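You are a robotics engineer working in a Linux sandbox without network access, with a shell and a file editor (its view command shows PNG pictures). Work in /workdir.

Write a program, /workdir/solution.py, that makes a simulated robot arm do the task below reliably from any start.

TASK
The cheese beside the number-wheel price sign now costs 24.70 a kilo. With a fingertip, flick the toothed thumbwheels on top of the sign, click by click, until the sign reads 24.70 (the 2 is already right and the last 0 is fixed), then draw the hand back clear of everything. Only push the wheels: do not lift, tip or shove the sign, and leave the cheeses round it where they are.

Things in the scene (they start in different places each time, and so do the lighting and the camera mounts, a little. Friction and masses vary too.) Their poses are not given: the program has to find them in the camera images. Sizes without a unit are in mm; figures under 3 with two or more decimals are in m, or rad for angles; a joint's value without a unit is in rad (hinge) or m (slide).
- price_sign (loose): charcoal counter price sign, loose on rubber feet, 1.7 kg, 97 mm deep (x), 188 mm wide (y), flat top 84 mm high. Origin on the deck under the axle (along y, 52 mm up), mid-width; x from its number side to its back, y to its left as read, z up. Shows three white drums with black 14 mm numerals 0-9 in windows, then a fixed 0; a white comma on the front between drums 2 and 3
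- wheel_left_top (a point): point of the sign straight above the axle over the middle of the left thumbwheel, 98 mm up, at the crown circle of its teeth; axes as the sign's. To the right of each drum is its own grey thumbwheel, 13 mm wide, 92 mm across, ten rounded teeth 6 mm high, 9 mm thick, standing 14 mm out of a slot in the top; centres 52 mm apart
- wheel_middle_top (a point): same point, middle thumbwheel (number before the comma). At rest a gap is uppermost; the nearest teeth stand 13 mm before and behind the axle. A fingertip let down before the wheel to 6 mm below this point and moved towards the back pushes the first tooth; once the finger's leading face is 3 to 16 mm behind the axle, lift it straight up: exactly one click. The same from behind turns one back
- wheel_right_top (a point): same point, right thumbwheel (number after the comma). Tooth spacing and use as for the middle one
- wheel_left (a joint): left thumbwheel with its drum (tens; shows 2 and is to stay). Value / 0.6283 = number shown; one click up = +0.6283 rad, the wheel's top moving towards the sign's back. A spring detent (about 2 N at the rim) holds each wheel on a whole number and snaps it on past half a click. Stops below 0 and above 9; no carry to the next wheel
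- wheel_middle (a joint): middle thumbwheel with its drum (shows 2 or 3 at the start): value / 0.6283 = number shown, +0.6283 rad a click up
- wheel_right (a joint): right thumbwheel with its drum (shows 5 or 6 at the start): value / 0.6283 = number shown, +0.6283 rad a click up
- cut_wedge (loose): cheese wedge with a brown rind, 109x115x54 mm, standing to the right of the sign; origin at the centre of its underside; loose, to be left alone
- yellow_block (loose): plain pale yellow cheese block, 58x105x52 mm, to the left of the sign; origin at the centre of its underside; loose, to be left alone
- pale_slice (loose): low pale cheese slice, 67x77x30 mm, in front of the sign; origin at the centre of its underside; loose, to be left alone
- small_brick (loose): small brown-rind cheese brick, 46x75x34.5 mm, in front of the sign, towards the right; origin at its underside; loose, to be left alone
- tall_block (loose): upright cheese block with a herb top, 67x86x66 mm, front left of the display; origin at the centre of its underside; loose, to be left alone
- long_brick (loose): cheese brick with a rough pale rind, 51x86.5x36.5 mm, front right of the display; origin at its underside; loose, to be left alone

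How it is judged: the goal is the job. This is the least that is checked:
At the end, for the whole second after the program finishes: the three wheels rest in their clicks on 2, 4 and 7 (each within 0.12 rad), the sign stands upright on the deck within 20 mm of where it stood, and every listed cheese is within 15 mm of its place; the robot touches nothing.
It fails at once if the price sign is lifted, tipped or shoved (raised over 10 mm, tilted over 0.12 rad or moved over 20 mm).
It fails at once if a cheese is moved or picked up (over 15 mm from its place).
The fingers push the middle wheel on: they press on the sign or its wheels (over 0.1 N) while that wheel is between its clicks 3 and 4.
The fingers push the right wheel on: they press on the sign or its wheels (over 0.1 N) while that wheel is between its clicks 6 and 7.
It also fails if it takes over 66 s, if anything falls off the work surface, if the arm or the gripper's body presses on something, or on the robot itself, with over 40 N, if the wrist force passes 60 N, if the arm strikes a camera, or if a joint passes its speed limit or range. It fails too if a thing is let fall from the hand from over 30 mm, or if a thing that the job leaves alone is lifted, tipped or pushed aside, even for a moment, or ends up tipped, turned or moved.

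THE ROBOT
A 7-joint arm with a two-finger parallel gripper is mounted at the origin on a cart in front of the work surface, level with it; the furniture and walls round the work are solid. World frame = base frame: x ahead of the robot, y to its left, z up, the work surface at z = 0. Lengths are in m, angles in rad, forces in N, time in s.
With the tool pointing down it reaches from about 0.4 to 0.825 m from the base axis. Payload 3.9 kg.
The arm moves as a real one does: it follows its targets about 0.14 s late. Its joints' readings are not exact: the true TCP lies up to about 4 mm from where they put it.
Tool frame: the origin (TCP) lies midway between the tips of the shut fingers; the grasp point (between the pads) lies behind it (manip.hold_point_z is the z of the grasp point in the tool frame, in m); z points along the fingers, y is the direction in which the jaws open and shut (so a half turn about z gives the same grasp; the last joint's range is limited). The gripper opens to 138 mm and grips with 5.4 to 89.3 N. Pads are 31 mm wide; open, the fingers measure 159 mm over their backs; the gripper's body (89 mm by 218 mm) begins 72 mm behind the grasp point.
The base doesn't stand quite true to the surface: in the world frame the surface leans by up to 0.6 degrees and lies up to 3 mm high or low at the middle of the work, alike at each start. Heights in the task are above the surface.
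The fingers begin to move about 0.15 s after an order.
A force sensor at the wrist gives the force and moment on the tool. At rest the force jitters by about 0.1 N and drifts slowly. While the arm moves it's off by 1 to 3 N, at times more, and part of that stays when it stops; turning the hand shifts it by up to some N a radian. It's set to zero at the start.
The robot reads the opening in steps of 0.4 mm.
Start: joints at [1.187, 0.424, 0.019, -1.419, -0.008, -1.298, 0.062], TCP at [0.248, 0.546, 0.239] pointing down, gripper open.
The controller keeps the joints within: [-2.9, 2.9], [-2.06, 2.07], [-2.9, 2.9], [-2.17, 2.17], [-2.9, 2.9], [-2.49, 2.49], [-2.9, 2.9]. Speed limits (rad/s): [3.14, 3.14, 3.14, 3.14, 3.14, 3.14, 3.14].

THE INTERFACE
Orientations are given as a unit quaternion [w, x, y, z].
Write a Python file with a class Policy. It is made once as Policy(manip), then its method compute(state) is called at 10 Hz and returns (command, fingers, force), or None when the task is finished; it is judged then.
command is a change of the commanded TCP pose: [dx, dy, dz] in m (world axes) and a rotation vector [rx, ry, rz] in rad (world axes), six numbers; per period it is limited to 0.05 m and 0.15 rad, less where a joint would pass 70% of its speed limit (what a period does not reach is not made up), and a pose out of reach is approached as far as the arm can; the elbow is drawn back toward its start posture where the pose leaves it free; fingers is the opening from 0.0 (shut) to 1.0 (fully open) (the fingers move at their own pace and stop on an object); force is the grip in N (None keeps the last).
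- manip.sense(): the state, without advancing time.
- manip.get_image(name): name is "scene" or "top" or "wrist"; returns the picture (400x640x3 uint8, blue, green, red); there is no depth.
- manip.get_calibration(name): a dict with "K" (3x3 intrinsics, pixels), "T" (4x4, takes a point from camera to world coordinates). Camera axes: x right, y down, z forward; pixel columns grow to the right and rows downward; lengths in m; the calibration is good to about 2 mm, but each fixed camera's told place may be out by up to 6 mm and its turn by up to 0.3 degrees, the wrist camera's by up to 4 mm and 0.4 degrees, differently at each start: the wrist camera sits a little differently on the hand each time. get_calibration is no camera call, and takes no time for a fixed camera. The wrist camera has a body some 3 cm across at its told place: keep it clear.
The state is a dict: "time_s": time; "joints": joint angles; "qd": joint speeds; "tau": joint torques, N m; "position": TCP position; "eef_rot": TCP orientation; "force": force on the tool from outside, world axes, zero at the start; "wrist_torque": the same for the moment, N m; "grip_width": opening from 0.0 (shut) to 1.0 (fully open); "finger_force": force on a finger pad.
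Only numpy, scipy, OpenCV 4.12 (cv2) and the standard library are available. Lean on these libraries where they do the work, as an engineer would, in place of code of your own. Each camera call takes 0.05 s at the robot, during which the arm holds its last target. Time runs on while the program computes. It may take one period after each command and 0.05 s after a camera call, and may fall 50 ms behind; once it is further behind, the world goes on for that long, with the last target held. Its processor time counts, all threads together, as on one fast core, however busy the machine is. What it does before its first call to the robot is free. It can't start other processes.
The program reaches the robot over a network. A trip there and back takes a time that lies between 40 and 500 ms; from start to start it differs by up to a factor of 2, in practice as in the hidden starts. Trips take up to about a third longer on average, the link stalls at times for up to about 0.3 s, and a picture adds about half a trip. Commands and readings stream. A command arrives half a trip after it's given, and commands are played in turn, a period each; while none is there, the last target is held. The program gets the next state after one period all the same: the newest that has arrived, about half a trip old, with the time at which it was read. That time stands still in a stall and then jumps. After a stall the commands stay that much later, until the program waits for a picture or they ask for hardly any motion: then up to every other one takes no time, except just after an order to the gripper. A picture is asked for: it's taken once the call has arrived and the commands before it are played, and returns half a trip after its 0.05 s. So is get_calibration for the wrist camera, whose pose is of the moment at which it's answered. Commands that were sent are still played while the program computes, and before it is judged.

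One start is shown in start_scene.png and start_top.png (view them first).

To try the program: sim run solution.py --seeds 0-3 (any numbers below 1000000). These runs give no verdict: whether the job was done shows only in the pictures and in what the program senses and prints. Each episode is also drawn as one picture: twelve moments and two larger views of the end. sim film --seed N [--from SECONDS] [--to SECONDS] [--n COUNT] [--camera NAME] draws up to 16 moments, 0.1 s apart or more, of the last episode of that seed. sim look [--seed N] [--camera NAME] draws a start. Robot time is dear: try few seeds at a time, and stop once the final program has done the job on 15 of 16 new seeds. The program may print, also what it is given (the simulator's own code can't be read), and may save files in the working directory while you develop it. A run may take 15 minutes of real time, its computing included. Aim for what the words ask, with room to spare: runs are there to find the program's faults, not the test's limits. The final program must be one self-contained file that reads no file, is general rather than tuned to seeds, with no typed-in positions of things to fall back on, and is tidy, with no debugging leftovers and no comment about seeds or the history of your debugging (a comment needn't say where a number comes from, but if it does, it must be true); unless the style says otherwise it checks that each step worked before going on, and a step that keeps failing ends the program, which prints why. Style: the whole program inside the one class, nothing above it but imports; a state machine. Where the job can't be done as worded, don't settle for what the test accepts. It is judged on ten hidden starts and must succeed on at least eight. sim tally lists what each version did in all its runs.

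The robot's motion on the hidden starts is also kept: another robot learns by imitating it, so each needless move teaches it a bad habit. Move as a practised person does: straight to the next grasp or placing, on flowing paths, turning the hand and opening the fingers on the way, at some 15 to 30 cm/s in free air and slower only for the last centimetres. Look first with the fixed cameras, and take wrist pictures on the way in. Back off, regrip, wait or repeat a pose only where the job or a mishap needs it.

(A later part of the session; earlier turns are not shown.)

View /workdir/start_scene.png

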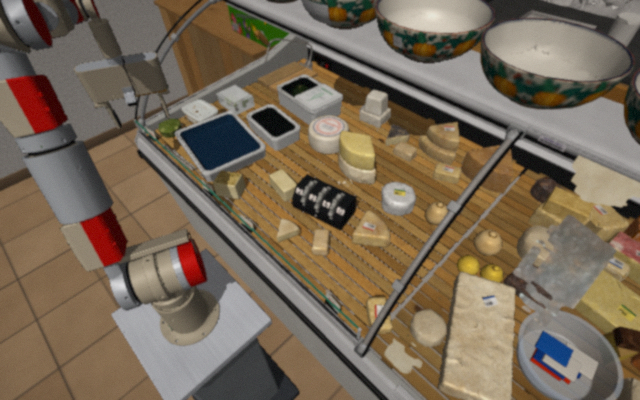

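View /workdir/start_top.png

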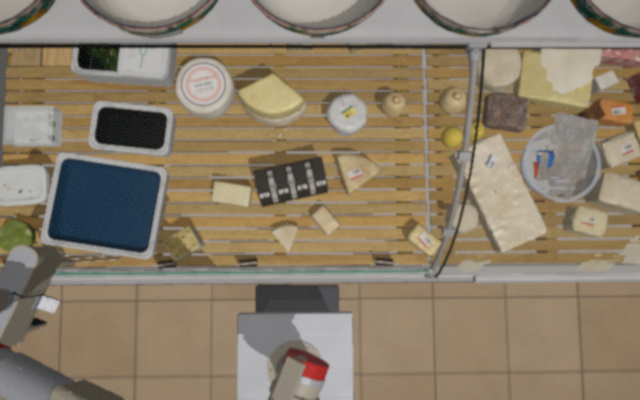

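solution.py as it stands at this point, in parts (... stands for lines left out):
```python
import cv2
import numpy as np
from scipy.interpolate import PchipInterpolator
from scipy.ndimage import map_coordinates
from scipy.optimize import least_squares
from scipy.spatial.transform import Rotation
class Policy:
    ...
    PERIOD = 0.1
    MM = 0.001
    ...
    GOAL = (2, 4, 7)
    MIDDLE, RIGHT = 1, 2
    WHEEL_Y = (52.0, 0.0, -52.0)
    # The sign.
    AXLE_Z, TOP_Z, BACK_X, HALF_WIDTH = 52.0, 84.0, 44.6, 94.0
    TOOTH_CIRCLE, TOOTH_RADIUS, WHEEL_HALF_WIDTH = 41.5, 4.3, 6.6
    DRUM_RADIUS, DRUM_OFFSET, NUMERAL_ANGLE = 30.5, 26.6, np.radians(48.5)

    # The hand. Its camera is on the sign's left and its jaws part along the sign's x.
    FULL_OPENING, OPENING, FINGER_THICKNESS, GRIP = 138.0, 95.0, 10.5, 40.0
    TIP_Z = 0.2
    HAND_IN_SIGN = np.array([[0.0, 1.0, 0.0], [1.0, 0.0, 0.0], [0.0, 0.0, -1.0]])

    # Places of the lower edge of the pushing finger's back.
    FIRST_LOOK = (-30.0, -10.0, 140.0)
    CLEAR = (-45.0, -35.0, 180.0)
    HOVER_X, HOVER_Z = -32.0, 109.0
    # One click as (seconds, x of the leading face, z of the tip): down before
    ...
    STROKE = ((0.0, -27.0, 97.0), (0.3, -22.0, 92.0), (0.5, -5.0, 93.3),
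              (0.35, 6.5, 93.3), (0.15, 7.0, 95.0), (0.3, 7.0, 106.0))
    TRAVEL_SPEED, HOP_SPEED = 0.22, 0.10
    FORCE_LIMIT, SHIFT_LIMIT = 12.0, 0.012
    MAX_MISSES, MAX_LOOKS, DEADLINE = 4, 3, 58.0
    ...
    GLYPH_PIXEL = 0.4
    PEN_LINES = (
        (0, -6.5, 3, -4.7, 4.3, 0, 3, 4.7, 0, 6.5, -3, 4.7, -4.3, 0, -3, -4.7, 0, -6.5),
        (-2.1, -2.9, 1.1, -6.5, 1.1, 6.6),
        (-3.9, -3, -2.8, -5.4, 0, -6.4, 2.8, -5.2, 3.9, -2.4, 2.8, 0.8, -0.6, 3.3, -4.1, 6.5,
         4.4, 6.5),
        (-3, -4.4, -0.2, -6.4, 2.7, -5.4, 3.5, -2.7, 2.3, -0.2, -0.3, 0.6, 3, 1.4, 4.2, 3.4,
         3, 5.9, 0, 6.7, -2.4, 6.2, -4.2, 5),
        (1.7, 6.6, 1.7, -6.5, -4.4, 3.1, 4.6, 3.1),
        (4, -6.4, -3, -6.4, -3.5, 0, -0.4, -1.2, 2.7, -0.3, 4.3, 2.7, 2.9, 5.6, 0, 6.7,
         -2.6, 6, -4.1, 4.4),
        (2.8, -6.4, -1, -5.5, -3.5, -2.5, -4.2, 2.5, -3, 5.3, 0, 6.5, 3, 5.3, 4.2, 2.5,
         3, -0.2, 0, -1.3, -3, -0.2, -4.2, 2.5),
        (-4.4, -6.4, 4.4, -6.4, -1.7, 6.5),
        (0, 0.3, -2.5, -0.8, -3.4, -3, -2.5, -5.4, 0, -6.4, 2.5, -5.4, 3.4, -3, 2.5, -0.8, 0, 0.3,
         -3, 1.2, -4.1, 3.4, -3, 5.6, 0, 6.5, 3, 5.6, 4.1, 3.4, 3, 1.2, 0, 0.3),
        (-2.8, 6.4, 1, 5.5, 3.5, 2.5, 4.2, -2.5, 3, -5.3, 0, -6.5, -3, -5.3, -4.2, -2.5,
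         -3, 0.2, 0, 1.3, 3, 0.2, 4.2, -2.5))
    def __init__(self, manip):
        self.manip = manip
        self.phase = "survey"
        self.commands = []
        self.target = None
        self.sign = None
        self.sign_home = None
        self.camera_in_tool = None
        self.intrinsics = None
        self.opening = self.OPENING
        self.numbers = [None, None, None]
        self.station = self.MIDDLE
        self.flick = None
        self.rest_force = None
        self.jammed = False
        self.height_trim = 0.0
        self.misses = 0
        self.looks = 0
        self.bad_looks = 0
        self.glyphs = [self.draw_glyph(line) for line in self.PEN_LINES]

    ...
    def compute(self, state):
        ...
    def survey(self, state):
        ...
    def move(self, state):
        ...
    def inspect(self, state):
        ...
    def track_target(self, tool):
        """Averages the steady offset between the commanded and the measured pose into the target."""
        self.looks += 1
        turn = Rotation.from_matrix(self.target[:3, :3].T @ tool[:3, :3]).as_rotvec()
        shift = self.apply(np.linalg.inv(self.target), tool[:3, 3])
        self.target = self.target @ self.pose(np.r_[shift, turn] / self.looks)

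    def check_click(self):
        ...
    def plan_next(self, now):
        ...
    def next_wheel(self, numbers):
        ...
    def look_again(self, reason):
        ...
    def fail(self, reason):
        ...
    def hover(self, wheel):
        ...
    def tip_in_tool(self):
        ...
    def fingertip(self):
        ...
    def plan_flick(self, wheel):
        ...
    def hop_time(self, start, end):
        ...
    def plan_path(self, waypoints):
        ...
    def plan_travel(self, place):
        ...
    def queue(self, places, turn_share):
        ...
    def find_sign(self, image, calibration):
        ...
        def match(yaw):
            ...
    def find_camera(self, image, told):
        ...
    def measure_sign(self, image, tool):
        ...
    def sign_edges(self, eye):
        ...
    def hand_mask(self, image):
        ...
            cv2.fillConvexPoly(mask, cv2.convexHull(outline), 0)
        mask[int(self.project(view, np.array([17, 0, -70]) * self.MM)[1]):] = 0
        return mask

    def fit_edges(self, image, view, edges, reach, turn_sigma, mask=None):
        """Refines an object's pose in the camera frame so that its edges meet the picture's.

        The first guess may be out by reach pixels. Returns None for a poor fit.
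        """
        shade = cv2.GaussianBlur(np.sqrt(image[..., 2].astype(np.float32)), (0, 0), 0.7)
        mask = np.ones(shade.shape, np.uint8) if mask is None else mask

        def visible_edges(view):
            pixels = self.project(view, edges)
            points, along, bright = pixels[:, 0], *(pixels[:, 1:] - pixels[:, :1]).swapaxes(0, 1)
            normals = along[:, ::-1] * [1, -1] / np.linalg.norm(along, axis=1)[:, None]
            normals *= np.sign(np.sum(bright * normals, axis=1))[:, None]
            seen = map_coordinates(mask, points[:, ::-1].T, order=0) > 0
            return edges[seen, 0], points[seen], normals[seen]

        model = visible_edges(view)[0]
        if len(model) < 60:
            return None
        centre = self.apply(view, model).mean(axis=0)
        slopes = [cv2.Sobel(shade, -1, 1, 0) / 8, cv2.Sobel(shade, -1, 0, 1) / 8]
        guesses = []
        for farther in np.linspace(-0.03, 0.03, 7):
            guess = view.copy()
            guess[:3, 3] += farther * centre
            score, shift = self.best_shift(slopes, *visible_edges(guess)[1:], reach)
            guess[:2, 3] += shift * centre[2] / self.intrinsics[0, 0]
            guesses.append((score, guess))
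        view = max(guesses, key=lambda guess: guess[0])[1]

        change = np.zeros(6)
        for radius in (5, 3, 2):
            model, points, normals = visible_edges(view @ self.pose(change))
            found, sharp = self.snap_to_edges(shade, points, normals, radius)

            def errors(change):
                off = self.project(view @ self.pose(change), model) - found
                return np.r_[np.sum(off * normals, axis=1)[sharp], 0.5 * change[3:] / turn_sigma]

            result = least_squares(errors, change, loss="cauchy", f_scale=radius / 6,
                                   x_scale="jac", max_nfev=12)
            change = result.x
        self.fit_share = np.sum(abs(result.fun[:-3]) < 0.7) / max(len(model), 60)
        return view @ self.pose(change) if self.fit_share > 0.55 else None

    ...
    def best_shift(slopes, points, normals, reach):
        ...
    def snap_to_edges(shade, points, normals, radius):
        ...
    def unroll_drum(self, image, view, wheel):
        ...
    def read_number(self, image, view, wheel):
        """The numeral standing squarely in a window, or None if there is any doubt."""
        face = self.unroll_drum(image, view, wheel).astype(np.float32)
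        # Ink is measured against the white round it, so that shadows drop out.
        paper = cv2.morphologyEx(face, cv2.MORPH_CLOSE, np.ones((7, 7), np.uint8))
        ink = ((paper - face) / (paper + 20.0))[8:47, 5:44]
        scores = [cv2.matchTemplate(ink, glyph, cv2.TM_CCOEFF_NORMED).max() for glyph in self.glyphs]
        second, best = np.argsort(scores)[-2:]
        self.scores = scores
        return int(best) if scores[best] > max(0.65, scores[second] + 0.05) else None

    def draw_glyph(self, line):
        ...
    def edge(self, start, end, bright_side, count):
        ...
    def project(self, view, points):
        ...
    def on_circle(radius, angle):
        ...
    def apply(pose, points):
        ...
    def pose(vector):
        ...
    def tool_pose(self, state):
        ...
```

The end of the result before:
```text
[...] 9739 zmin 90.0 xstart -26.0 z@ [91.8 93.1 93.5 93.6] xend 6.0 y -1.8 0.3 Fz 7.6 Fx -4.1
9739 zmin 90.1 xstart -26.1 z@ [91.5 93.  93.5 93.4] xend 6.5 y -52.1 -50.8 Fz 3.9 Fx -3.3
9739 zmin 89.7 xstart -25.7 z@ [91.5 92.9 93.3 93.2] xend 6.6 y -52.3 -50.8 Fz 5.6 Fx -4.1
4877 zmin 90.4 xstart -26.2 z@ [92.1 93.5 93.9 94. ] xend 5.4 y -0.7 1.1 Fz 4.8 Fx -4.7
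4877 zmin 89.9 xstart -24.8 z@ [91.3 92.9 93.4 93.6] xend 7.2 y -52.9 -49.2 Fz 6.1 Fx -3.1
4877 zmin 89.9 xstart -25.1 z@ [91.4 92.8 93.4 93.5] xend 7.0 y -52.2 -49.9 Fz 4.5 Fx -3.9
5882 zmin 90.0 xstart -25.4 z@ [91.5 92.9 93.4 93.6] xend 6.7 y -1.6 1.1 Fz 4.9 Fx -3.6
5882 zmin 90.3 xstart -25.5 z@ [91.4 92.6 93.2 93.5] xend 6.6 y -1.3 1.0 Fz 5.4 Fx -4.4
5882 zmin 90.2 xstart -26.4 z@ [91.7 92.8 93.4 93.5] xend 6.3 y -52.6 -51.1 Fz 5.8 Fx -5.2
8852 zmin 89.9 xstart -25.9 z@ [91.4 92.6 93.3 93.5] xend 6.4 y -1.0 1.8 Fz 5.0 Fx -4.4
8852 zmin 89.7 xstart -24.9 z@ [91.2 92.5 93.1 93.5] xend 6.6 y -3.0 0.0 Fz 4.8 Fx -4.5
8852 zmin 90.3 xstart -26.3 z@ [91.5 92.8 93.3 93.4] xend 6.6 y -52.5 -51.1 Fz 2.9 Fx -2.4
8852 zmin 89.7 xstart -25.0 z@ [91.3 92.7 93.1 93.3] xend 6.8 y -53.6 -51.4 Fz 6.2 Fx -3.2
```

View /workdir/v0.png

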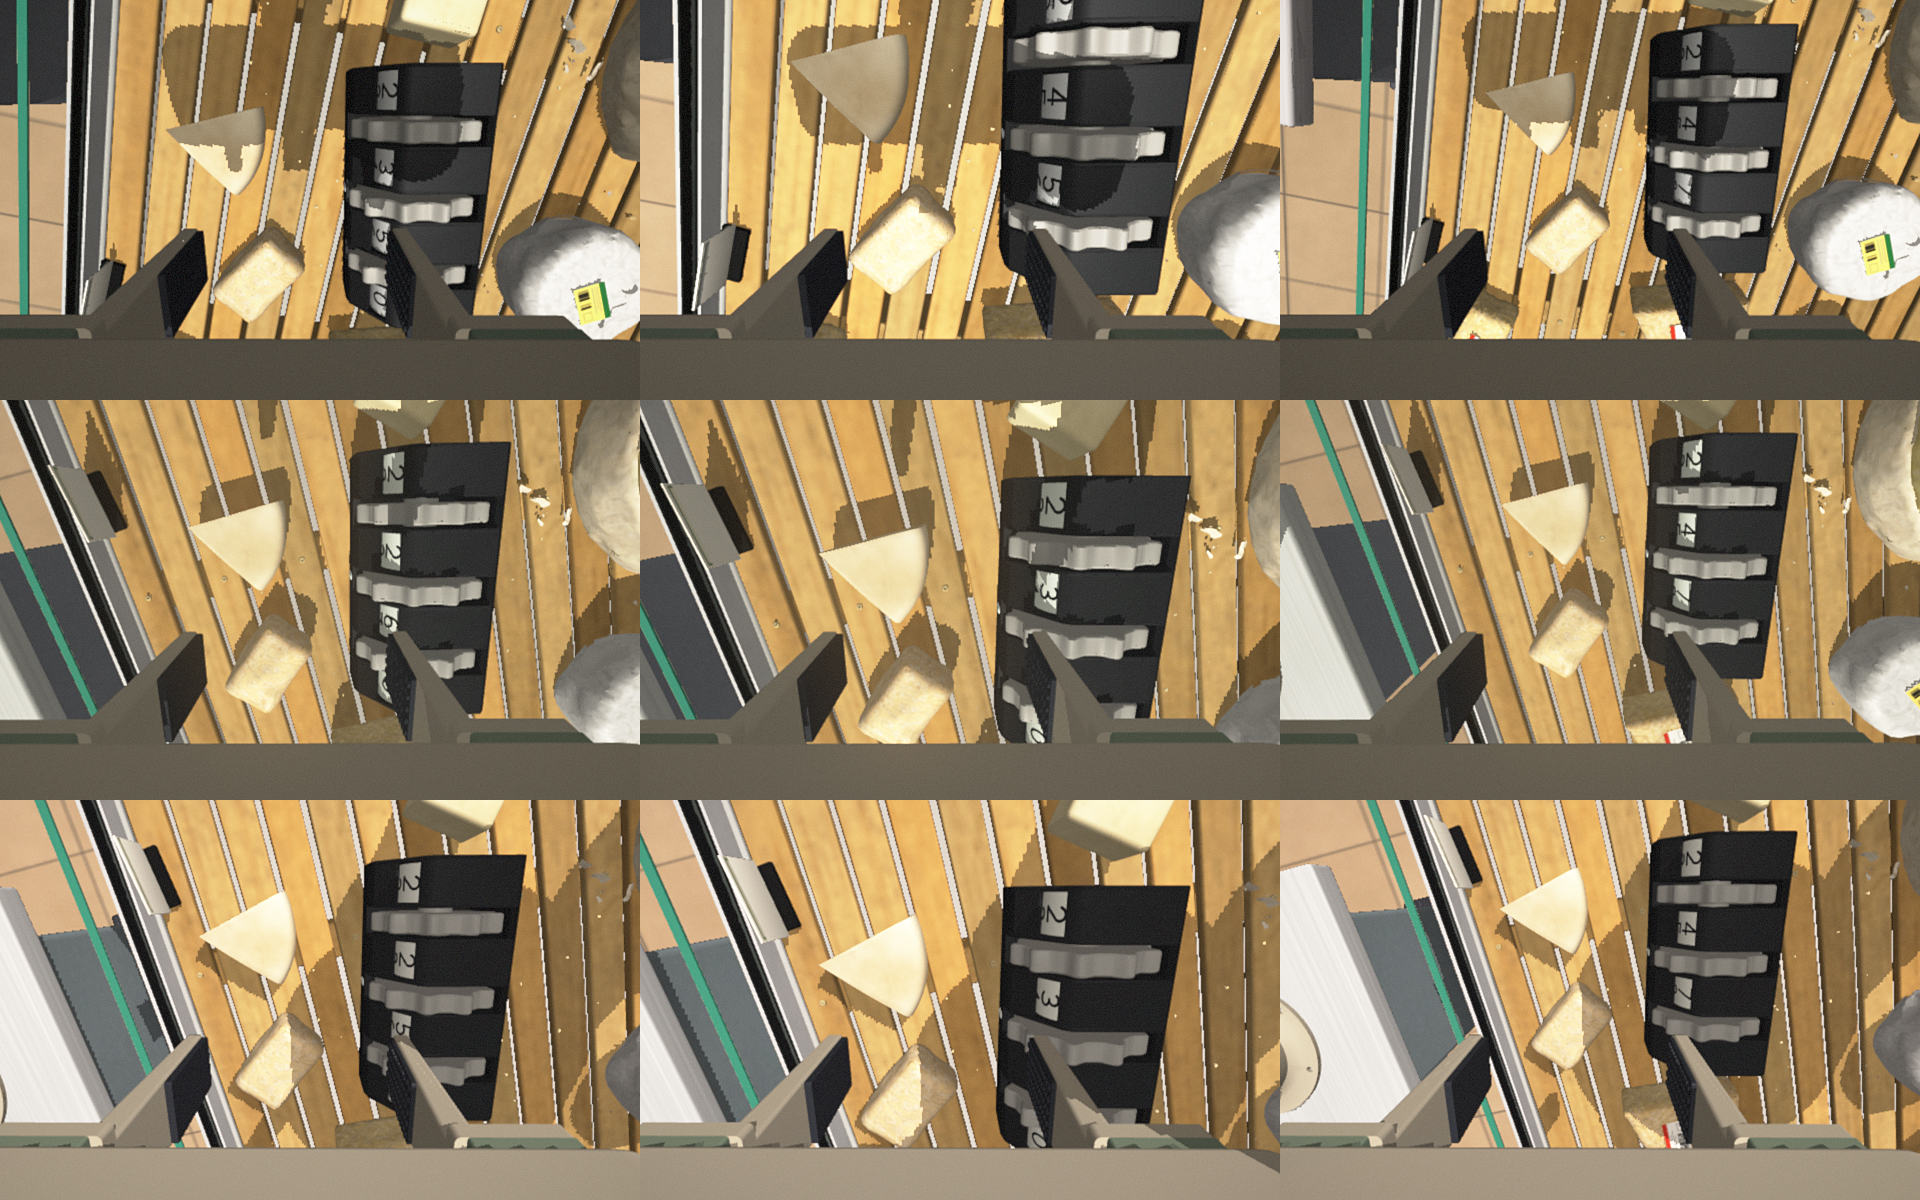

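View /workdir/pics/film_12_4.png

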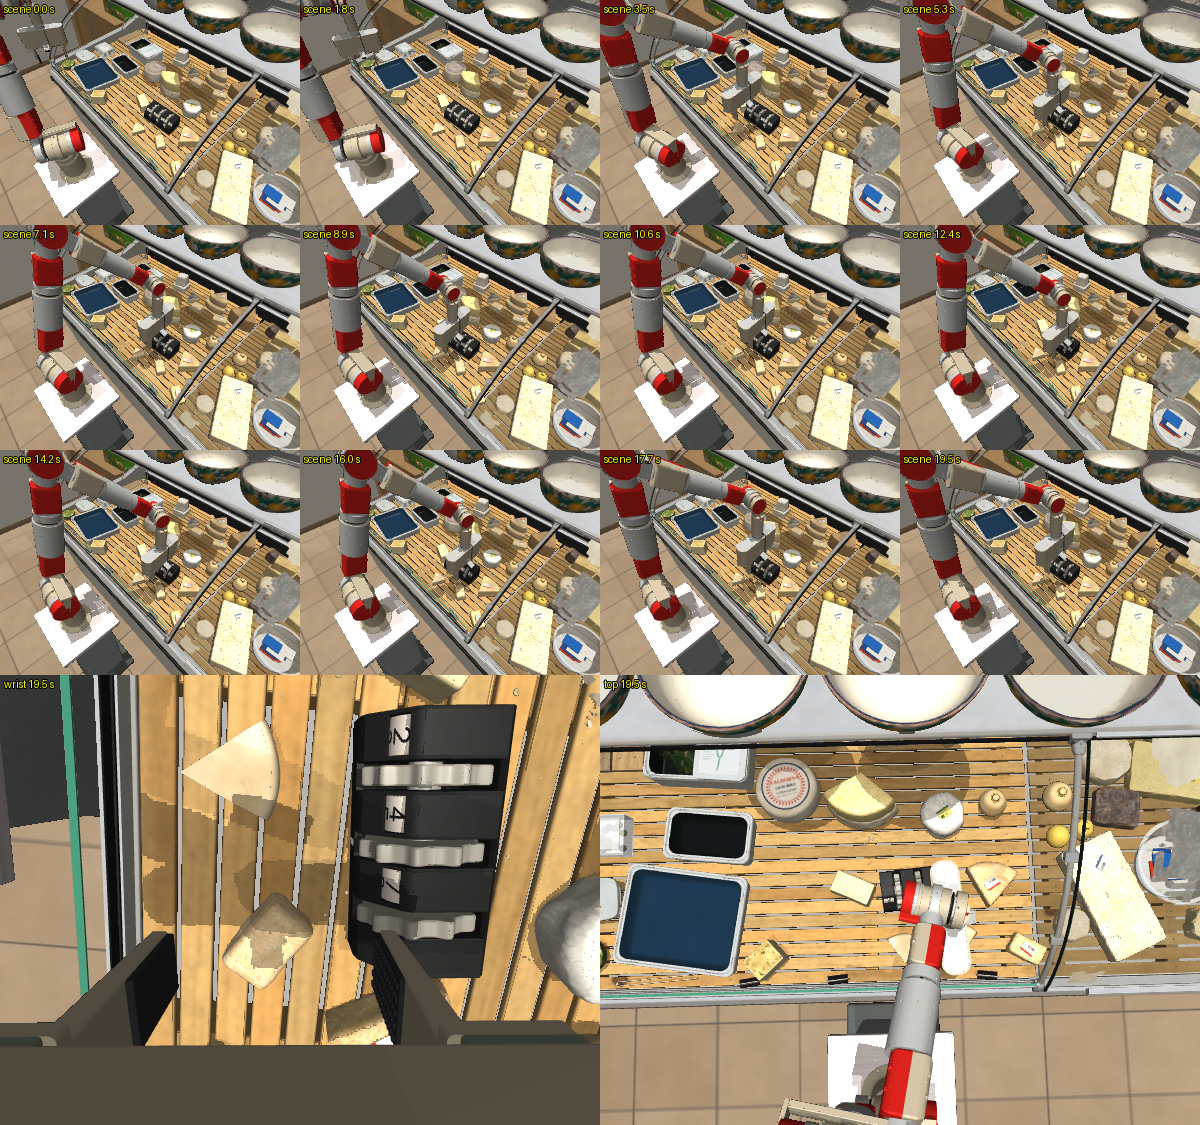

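```bash
cd /workdir; cat > dev_sweep.py <<'E'
class Policy(Logged):
    TAG='s'
    seq=[(1,0),(1,-.8),(1,-1.6),(1,-2.4),(1,.8),(1,1.6),(2,2.4),(2,-1.2),(2,-.4)]
    def plan_next(s,now):
        print('   numbers',s.numbers)
        if not s.seq: s.phase='done'; return
        w,s.height_trim=s.seq.pop(0); s.GOAL=[2,9,9]; nx=s.seq[0][0] if s.seq else None
        s.next_wheel=lambda n:nx
        print('   trim',s.height_trim); s.plan_flick(w)
E
cat solution.py dev_base.py dev_sweep.py > run.py; sim run run.py --seeds 4 | grep -v ' sign \['; cat > ls.py <<'E'
import pickle,glob,numpy as np
log=pickle.load(open(sorted(glob.glob('d/s*.pkl'))[-1],'rb'))[0]
A=np.array([np.r_[l[1],l[0]['force']] for l in log])[30:];idx=np.flatnonzero((A[:,2]<98)&(A[:,0]>-21))
for g in np.split(idx,np.flatnonzero(np.diff(idx)>3)+1): print(' | '.join('%5.1f,%.1f F%4.1f,%4.1f'%(a[0],a[2],a[3],a[5]) for a in A[g][:7]))
E
python3 ls.py
```

```text
seed 4: ran (34.71 s, 0.05 s of it while the program computed)
  peaks (forces smoothed over 0.04 s; joint_speed as a share of its limit): {'wrist_N': 7.43, 'joint_speed': 0.39}
  printed:
    cam [ 0.1   2.19 -3.34] [ 0.02 -0.31  0.31] 0.89
       numbers [None, 2, None]
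       trim 0
       numbers [None, 3, None]
       trim -0.8
       numbers [None, 4, None]
       trim -1.6
       numbers [None, 5, None]
       trim -2.4
       numbers [None, 6, None]
       trim 0.8
       numbers [None, 7, None]
       trim 1.6
       numbers [None, 8, 5]
       trim 2.4
       numbers [None, 8, 6]
       trim -1.2
       numbers [None, 8, 7]
       trim -0.4
       numbers [2, 8, 8]
seed 4 drawn, picture: /workdir/pics/film_16_4.png
1 run
-18.8,91.7 F 1.5,-0.6 | -16.1,92.2 F-3.5, 3.3 | -11.1,93.6 F-2.2, 4.8 |  -5.5,93.9 F 0.6, 0.0 |  -1.4,93.8 F 1.7,-0.4 |   5.1,94.4 F 3.4,-0.9 |   5.9,94.1 F 1.4,-0.6
-19.0,90.6 F 1.1, 0.0 | -16.2,91.1 F-1.1, 1.8 | -12.0,92.0 F-1.9, 3.2 |  -5.8,92.7 F 1.1, 0.7 |  -1.6,92.7 F 1.5,-0.1 |   4.6,93.4 F 2.6, 0.3 |   5.9,92.9 F 1.3,-0.5
-20.5,89.3 F 1.7,-0.3 | -16.4,90.2 F-1.1, 1.6 | -12.8,90.8 F-2.7, 3.3 |  -6.7,91.8 F 1.0, 0.8 |  -2.1,91.8 F 1.3, 0.1 |   3.4,92.3 F 1.6, 0.1 |   6.1,92.1 F 1.2, 1.2
-19.3,88.7 F 1.8,-0.2 | -16.4,89.3 F-1.9, 2.4 | -13.0,90.0 F-2.6, 3.7 |  -6.0,91.0 F 0.4, 1.8 |  -1.4,91.4 F 1.4, 1.5 |   5.1,92.1 F-0.1, 6.8 |   5.2,92.0 F-0.2, 7.8
-18.3,92.1 F 1.8,-0.7 | -15.8,92.5 F-2.7, 2.5 | -11.7,93.7 F-2.3, 2.7 |  -5.7,94.2 F 0.7, 1.2 |  -1.8,94.0 F 1.4,-0.4 |   4.8,94.5 F 1.7,-0.7 |   6.3,94.2 F 1.3,-0.3
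-19.1,92.8 F 1.3,-0.4 | -15.7,93.4 F-0.4, 0.4 | -12.5,93.8 F-2.9, 3.0 |  -6.4,95.2 F 0.4, 3.2 |  -1.4,95.1 F 1.5,-0.5 |   3.3,95.1 F 1.4,-0.5 |   6.3,95.0 F 1.6,-0.0
-19.5,94.5 F 1.2,-0.7 | -15.8,94.9 F 1.2,-0.3 | -13.4,94.9 F-0.9, 0.7 | -10.3,95.2 F-2.2, 2.1 |  -4.6,96.5 F-1.1, 6.1 |   0.4,96.7 F-1.1,10.9 |   8.1,97.7 F 5.9, 0.7
-19.0,89.7 F 1.3,-0.0 | -16.4,90.2 F-2.5, 2.4 | -12.1,91.3 F-1.7, 3.4 |  -6.6,91.9 F 0.6, 0.3 |  -2.0,91.9 F 1.3,-0.4 |   5.2,92.6 F 3.7,-1.2 |   6.1,92.1 F 1.3,-0.4
-19.8,90.4 F 1.6, 0.2 | -16.4,91.1 F-0.9, 0.8 | -13.5,91.9 F-4.6, 5.0 |  -7.0,92.8 F 0.7, 0.5 |  -2.8,92.8 F 1.3,-0.2 |   3.4,93.2 F 1.4, 0.2 |   6.2,93.1 F 0.9,-0.5
```

```bash
cd /workdir; python3 - <<'E'
s=open('solution.py').read()
s=s.replace("self.fit_share","share").replace("        self.scores = scores\n","")
s=s.replace('''        scores = [cv2.matchTemplate(ink, glyph, cv2.TM_CCOEFF_NORMED).max() for glyph in self.glyphs]
''','''        scores = [cv2.matchTemplate(ink, glyph, cv2.TM_CCOEFF_NORMED).max()
                  for glyph in self.glyphs]
''')
s=s.replace('"""Averages the steady offset between the commanded and the measured pose into the target."""','"""Corrects the target by the mean offset of the measured pose from it."""')
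s=s.replace('''            points, along, bright = pixels[:, 0], *(pixels[:, 1:] - pixels[:, :1]).swapaxes(0, 1)
''','''            points = pixels[:, 0]
            along, bright = pixels[:, 1] - points, pixels[:, 2] - points
''')
s=s.replace("    TIP_Z = 0.2\n","    TIP_Z = 0.2  # where the fingertip lies along the tool's z\n")
s=s.replace("        self.station = self.MIDDLE\n        self.flick = None\n","        self.station = self.MIDDLE  # the wheel the current path ends at; None is clear of all\n        self.flick = None  # (wheel, number before, direction) of the click still to be checked\n")
s=s.replace('''        The first guess may be out by reach pixels. Returns None for a poor fit.''','''        The first guess may be out by reach pixels and by about turn_sigma in its turn.
        Returns None for a poor fit.''')
open('solution.py','w').write(s)
E
cat solution.py > run.py; cat >> run.py <<'E'

B=Policy
class Policy(B):
    k=0
    def plan_flick(s,w):
        s.k+=1
        if s.k==1: s.height_trim=5.5
        if s.k==2: s.height_trim=0; s.FORCE_LIMIT=2.5
        if s.k==3: s.FORCE_LIMIT=12
        print('flick',w,s.numbers,s.height_trim); super().plan_flick(w)
E
sim run run.py --seeds 3; awk 'length>100' solution.py; sim run solution.py --seeds 1000-1003
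```

```text
seed 3: ran (18.99 s, 0.12 s of it while the program computed)
  peaks (forces smoothed over 0.04 s; joint_speed as a share of its limit): {'wrist_N': 5.35, 'joint_speed': 0.37}
  printed:
    flick 1 [None, 3, None] 5.5
    wheel 2 shows 3, not 4
    flick 1 [None, 3, 6] 0
    wheel 2 shows 3, not 4
    flick 1 [None, 3, 6] 1.2
    flick 2 [None, 4, 6] 1.2
    the sign reads 24.70
seed 3 drawn, picture: /workdir/pics/film_17_3.png
1 run
seed 1000: ran (16.5 s, 0.06 s of it while the program computed)
  peaks (forces smoothed over 0.04 s; joint_speed as a share of its limit): {'wrist_N': 6.46, 'joint_speed': 0.32}
  printed:
    the sign reads 24.70
seed 1001: ran (15.78 s)
  peaks (forces smoothed over 0.04 s; joint_speed as a share of its limit): {'wrist_N': 8.81, 'joint_speed': 0.31}
  printed:
    the sign reads 24.70
seed 1002: ran (12.82 s)
  peaks (forces smoothed over 0.04 s; joint_speed as a share of its limit): {'wrist_N': 6.43, 'joint_speed': 0.37}
  printed:
    the sign reads 24.70
seed 1003: ran (19.57 s, 0.05 s of it while the program computed)
  peaks (forces smoothed over 0.04 s; joint_speed as a share of its limit): {'wrist_N': 6.31, 'joint_speed': 0.38}
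  printed:
    the sign reads 24.70
seed 1000 drawn, picture: /workdir/pics/film_21_1000.png
seed 1001 drawn, picture: /workdir/pics/film_21_1001.png
seed 1002 drawn, picture: /workdir/pics/film_21_1002.png
seed 1003 drawn, picture: /workdir/pics/film_21_1003.png
4 run
```

```bash
cd /workdir; sim run solution.py --seeds 1004-1009 | grep -v drawn; sim run solution.py --seeds 1010-1015 | grep -v drawn; sim tally; python3 - <<'E'
import cv2,glob,numpy as np
ims=[cv2.imread(glob.glob('pics/film_*_%d.png'%s)[0]) for s in range(1000,1016)]
w=[i[675:1075,130:600] for i in ims]
cv2.imwrite('v0.png',np.vstack([np.hstack(w[i:i+4]) for i in range(0,16,4)]))
t=[np.hstack([cv2.resize(i[y+60:y+170,x+100:x+220],None,fx=2,fy=2,interpolation=cv2.INTER_CUBIC) for x,y in((0,0),(900,450))]) for i in ims]
cv2.imwrite('v1.png',np.vstack([np.hstack(t[i:i+4]) for i in range(0,16,4)]))
E
```

View /workdir/v0.png

View /workdir/v1.png

```text
seed 1004: ran (15.97 s, 0.05 s of it while the program computed)
  peaks (forces smoothed over 0.04 s; joint_speed as a share of its limit): {'wrist_N': 7.37, 'joint_speed': 0.36}
  printed:
    the sign reads 24.70
seed 1005: ran (16.07 s)
  peaks (forces smoothed over 0.04 s; joint_speed as a share of its limit): {'wrist_N': 7.35, 'joint_speed': 0.35}
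  printed:
    the sign reads 24.70
seed 1006: ran (19.52 s, 0.07 s of it while the program computed)
  peaks (forces smoothed over 0.04 s; joint_speed as a share of its limit): {'wrist_N': 6.28, 'joint_speed': 0.28}
  printed:
    the sign reads 24.70
seed 1007: ran (12.66 s, 0.06 s of it while the program computed)
  peaks (forces smoothed over 0.04 s; joint_speed as a share of its limit): {'wrist_N': 6.56, 'joint_speed': 0.35}
  printed:
    the sign reads 24.70
seed 1008: ran (19.15 s)
  peaks (forces smoothed over 0.04 s; joint_speed as a share of its limit): {'wrist_N': 8.14, 'joint_speed': 0.34}
  printed:
    the sign reads 24.70
seed 1009: ran (13.05 s)
  peaks (forces smoothed over 0.04 s; joint_speed as a share of its limit): {'wrist_N': 6.78, 'joint_speed': 0.28}
  printed:
    the sign reads 24.70
6 run
seed 1010: ran (15.69 s)
  peaks (forces smoothed over 0.04 s; joint_speed as a share of its limit): {'wrist_N': 5.74, 'joint_speed': 0.41}
  printed:
    the sign reads 24.70
seed 1011: ran (16.74 s)
  peaks (forces smoothed over 0.04 s; joint_speed as a share of its limit): {'wrist_N': 6.63, 'joint_speed': 0.3}
  printed:
    the sign reads 24.70
seed 1012: ran (16.11 s, 0.06 s of it while the program computed)
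  peaks (forces smoothed over 0.04 s; joint_speed as a share of its limit): {'wrist_N': 6.05, 'joint_speed': 0.4}
  printed:
    the sign reads 24.70
seed 1013: ran (15.92 s)
  peaks (forces smoothed over 0.04 s; joint_speed as a share of its limit): {'wrist_N': 6.98, 'joint_speed': 0.28}
  printed:
    the sign reads 24.70
seed 1014: ran (19.04 s)
  peaks (forces smoothed over 0.04 s; joint_speed as a share of its limit): {'wrist_N': 6.4, 'joint_speed': 0.41}
  printed:
    the sign reads 24.70
seed 1015: ran (12.82 s)
  peaks (forces smoothed over 0.04 s; joint_speed as a share of its limit): {'wrist_N': 8.29, 'joint_speed': 0.29}
  printed:
    the sign reads 24.70
6 run
version 1, probe.py: 3 runs, on seeds 0-2; peak wrist force 1 N, highest fall 0 mm, largest shift of a thing to be left alone 1 mm
version 2, probe2.py: 2 runs, on seeds 0-1; peak wrist force 3 N, highest fall 0 mm, largest shift of a thing to be left alone 0 mm
version 3, run.py: 3 runs, on seeds 2-4; peak wrist force 5 N, highest fall 0 mm, largest shift of a thing to be left alone 1 mm
version 4, run.py: 1 runs, on seeds 0; peak wrist force 6 N, highest fall 0 mm, largest shift of a thing to be left alone 0 mm
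version 5, run.py: 6 runs, on seeds 3-5,11,20-21; peak wrist force 9 N, highest fall 0 mm, largest shift of a thing to be left alone 1 mm
version 6, run.py: 1 runs, on seeds 4; peak wrist force 7 N, highest fall 0 mm, largest shift of a thing to be left alone 0 mm
version 7, run.py: 1 runs, on seeds 3; peak wrist force 5 N, highest fall 0 mm, largest shift of a thing to be left alone 0 mm
version 8, solution.py as it stands: 16 runs, on seeds 1000-1015; peak wrist force 9 N, highest fall 0 mm, largest shift of a thing to be left alone 0 mm
```

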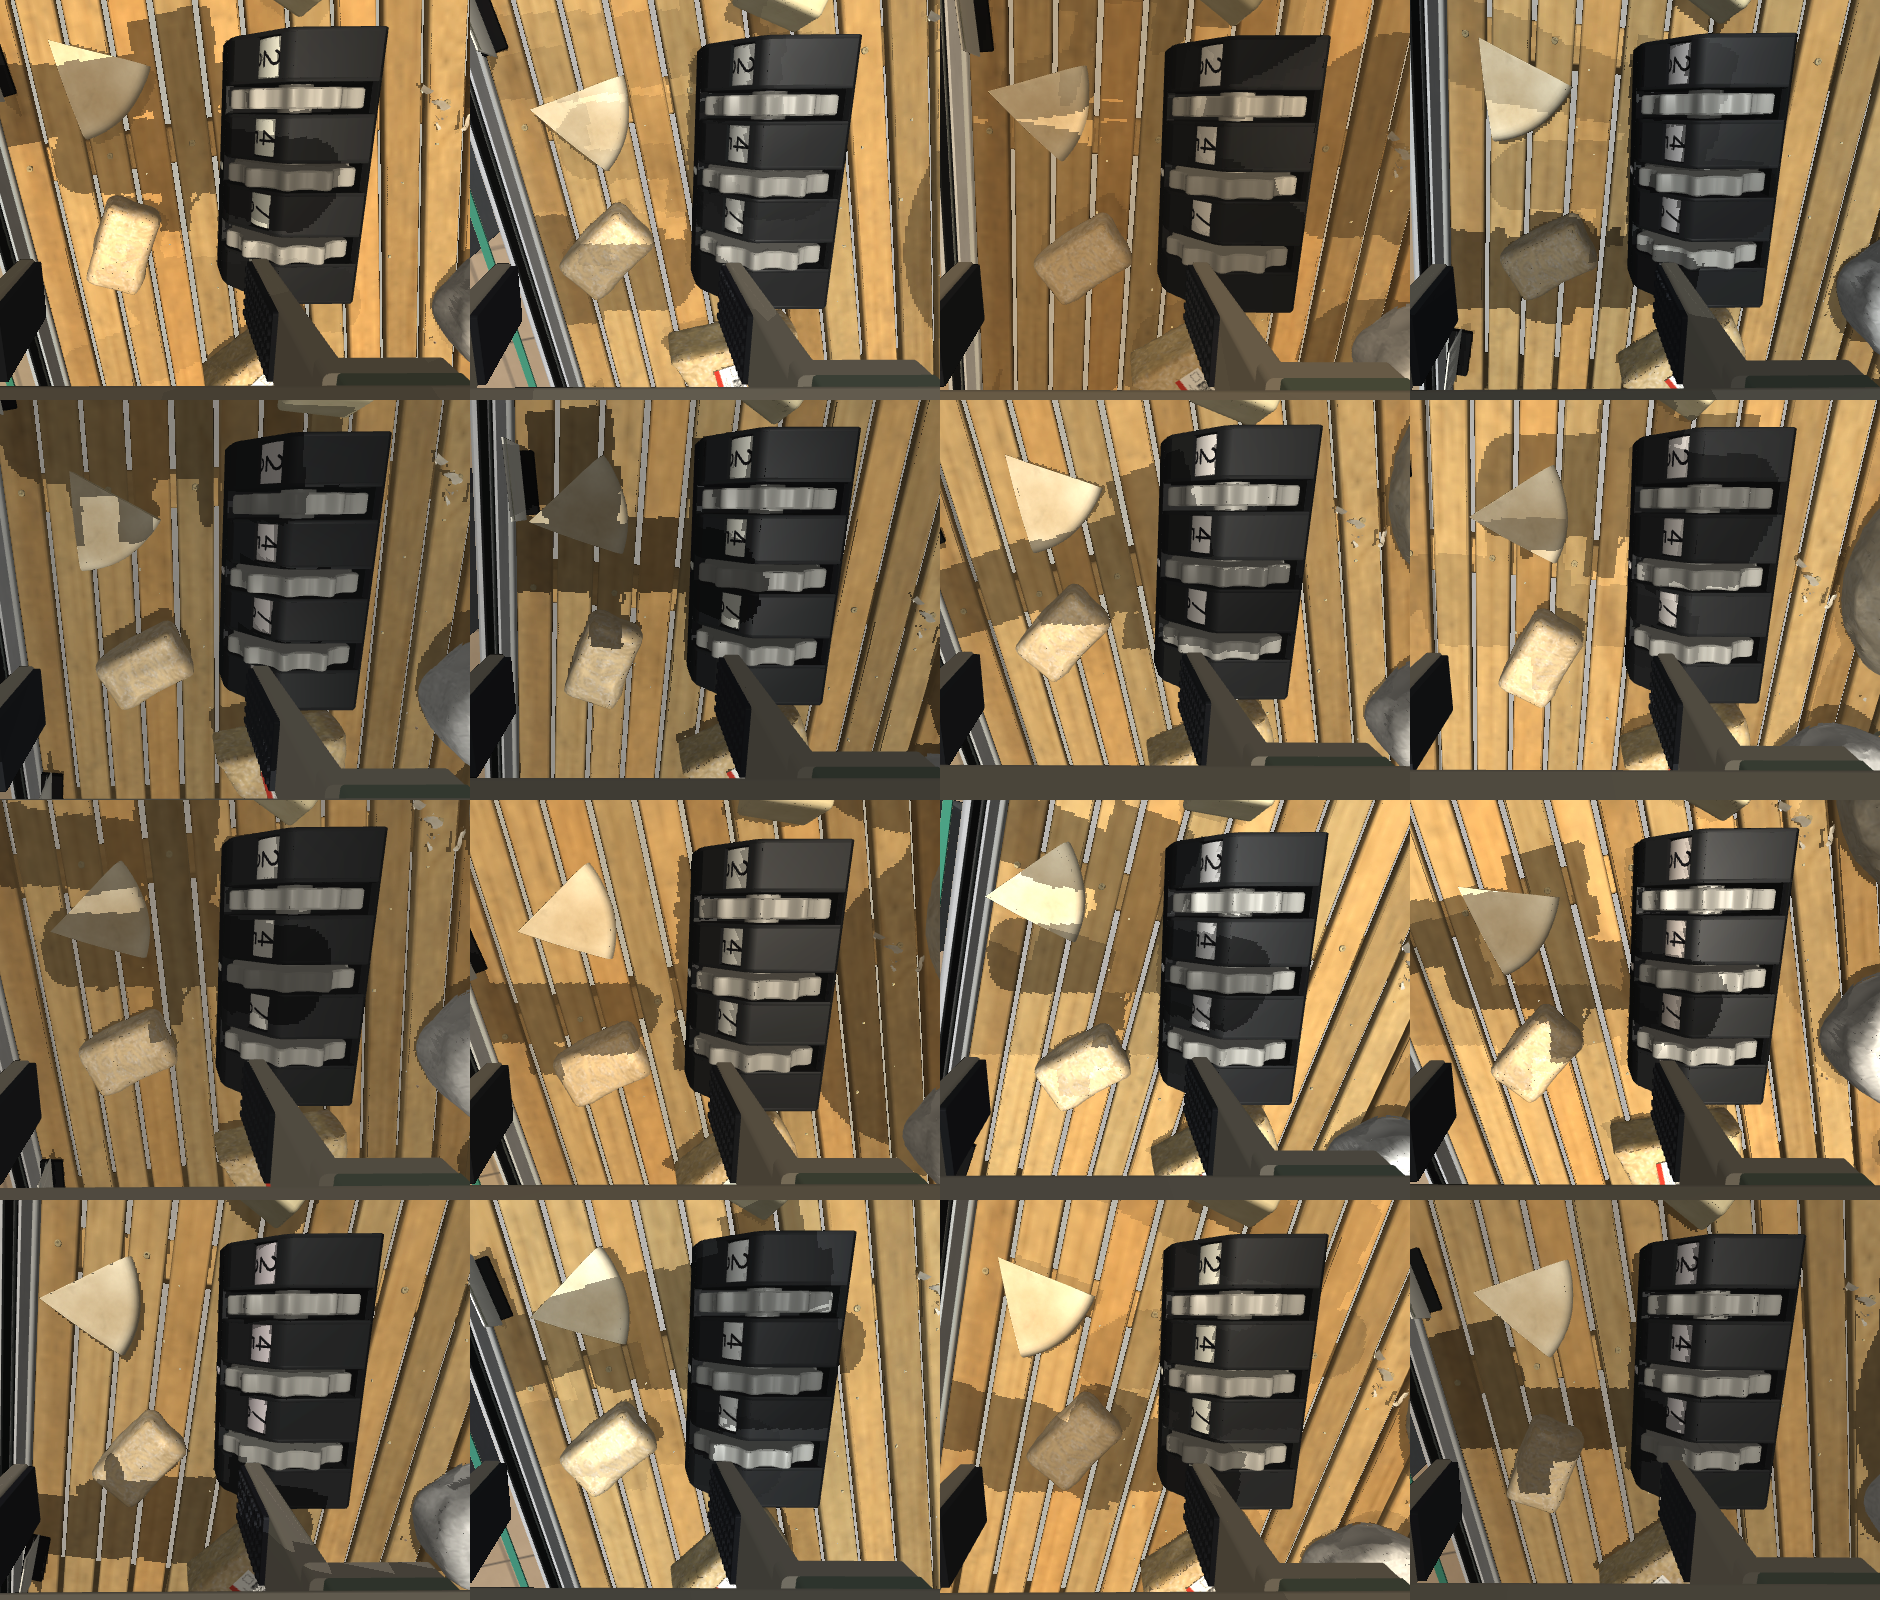

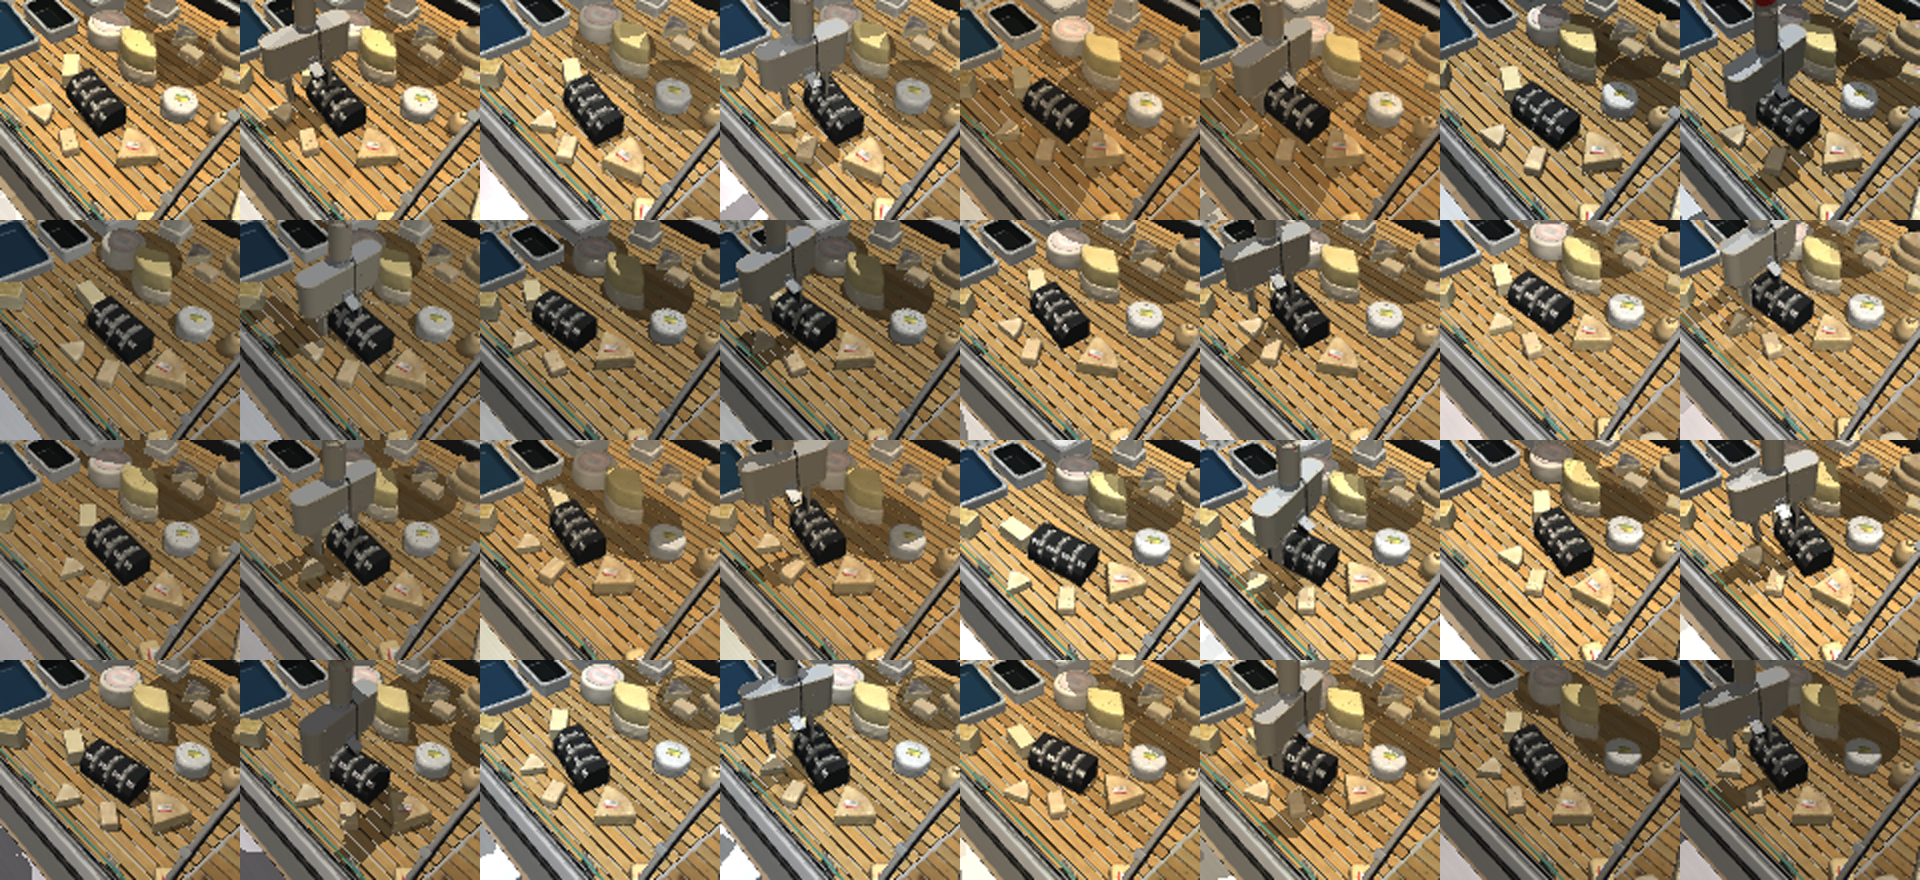

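```bash
cd /workdir; mkdir -p dev; for f in *.py; do [ $f != solution.py ] && mv $f dev/; done; mv d v*.png dev/; rm -rf __pycache__; grep -nE 'print|open\(|seed|pickle' solution.py; ls
```

```text
184:            print(f"wheel {wheel + 1} shows {self.numbers[wheel]}, not {before + direction}")
190:            print("the sign reads {}{}.{}0".format(*self.numbers))
216:        print("giving up:", reason)
dev
pics
solution.py
start_scene.png
start_top.png
```

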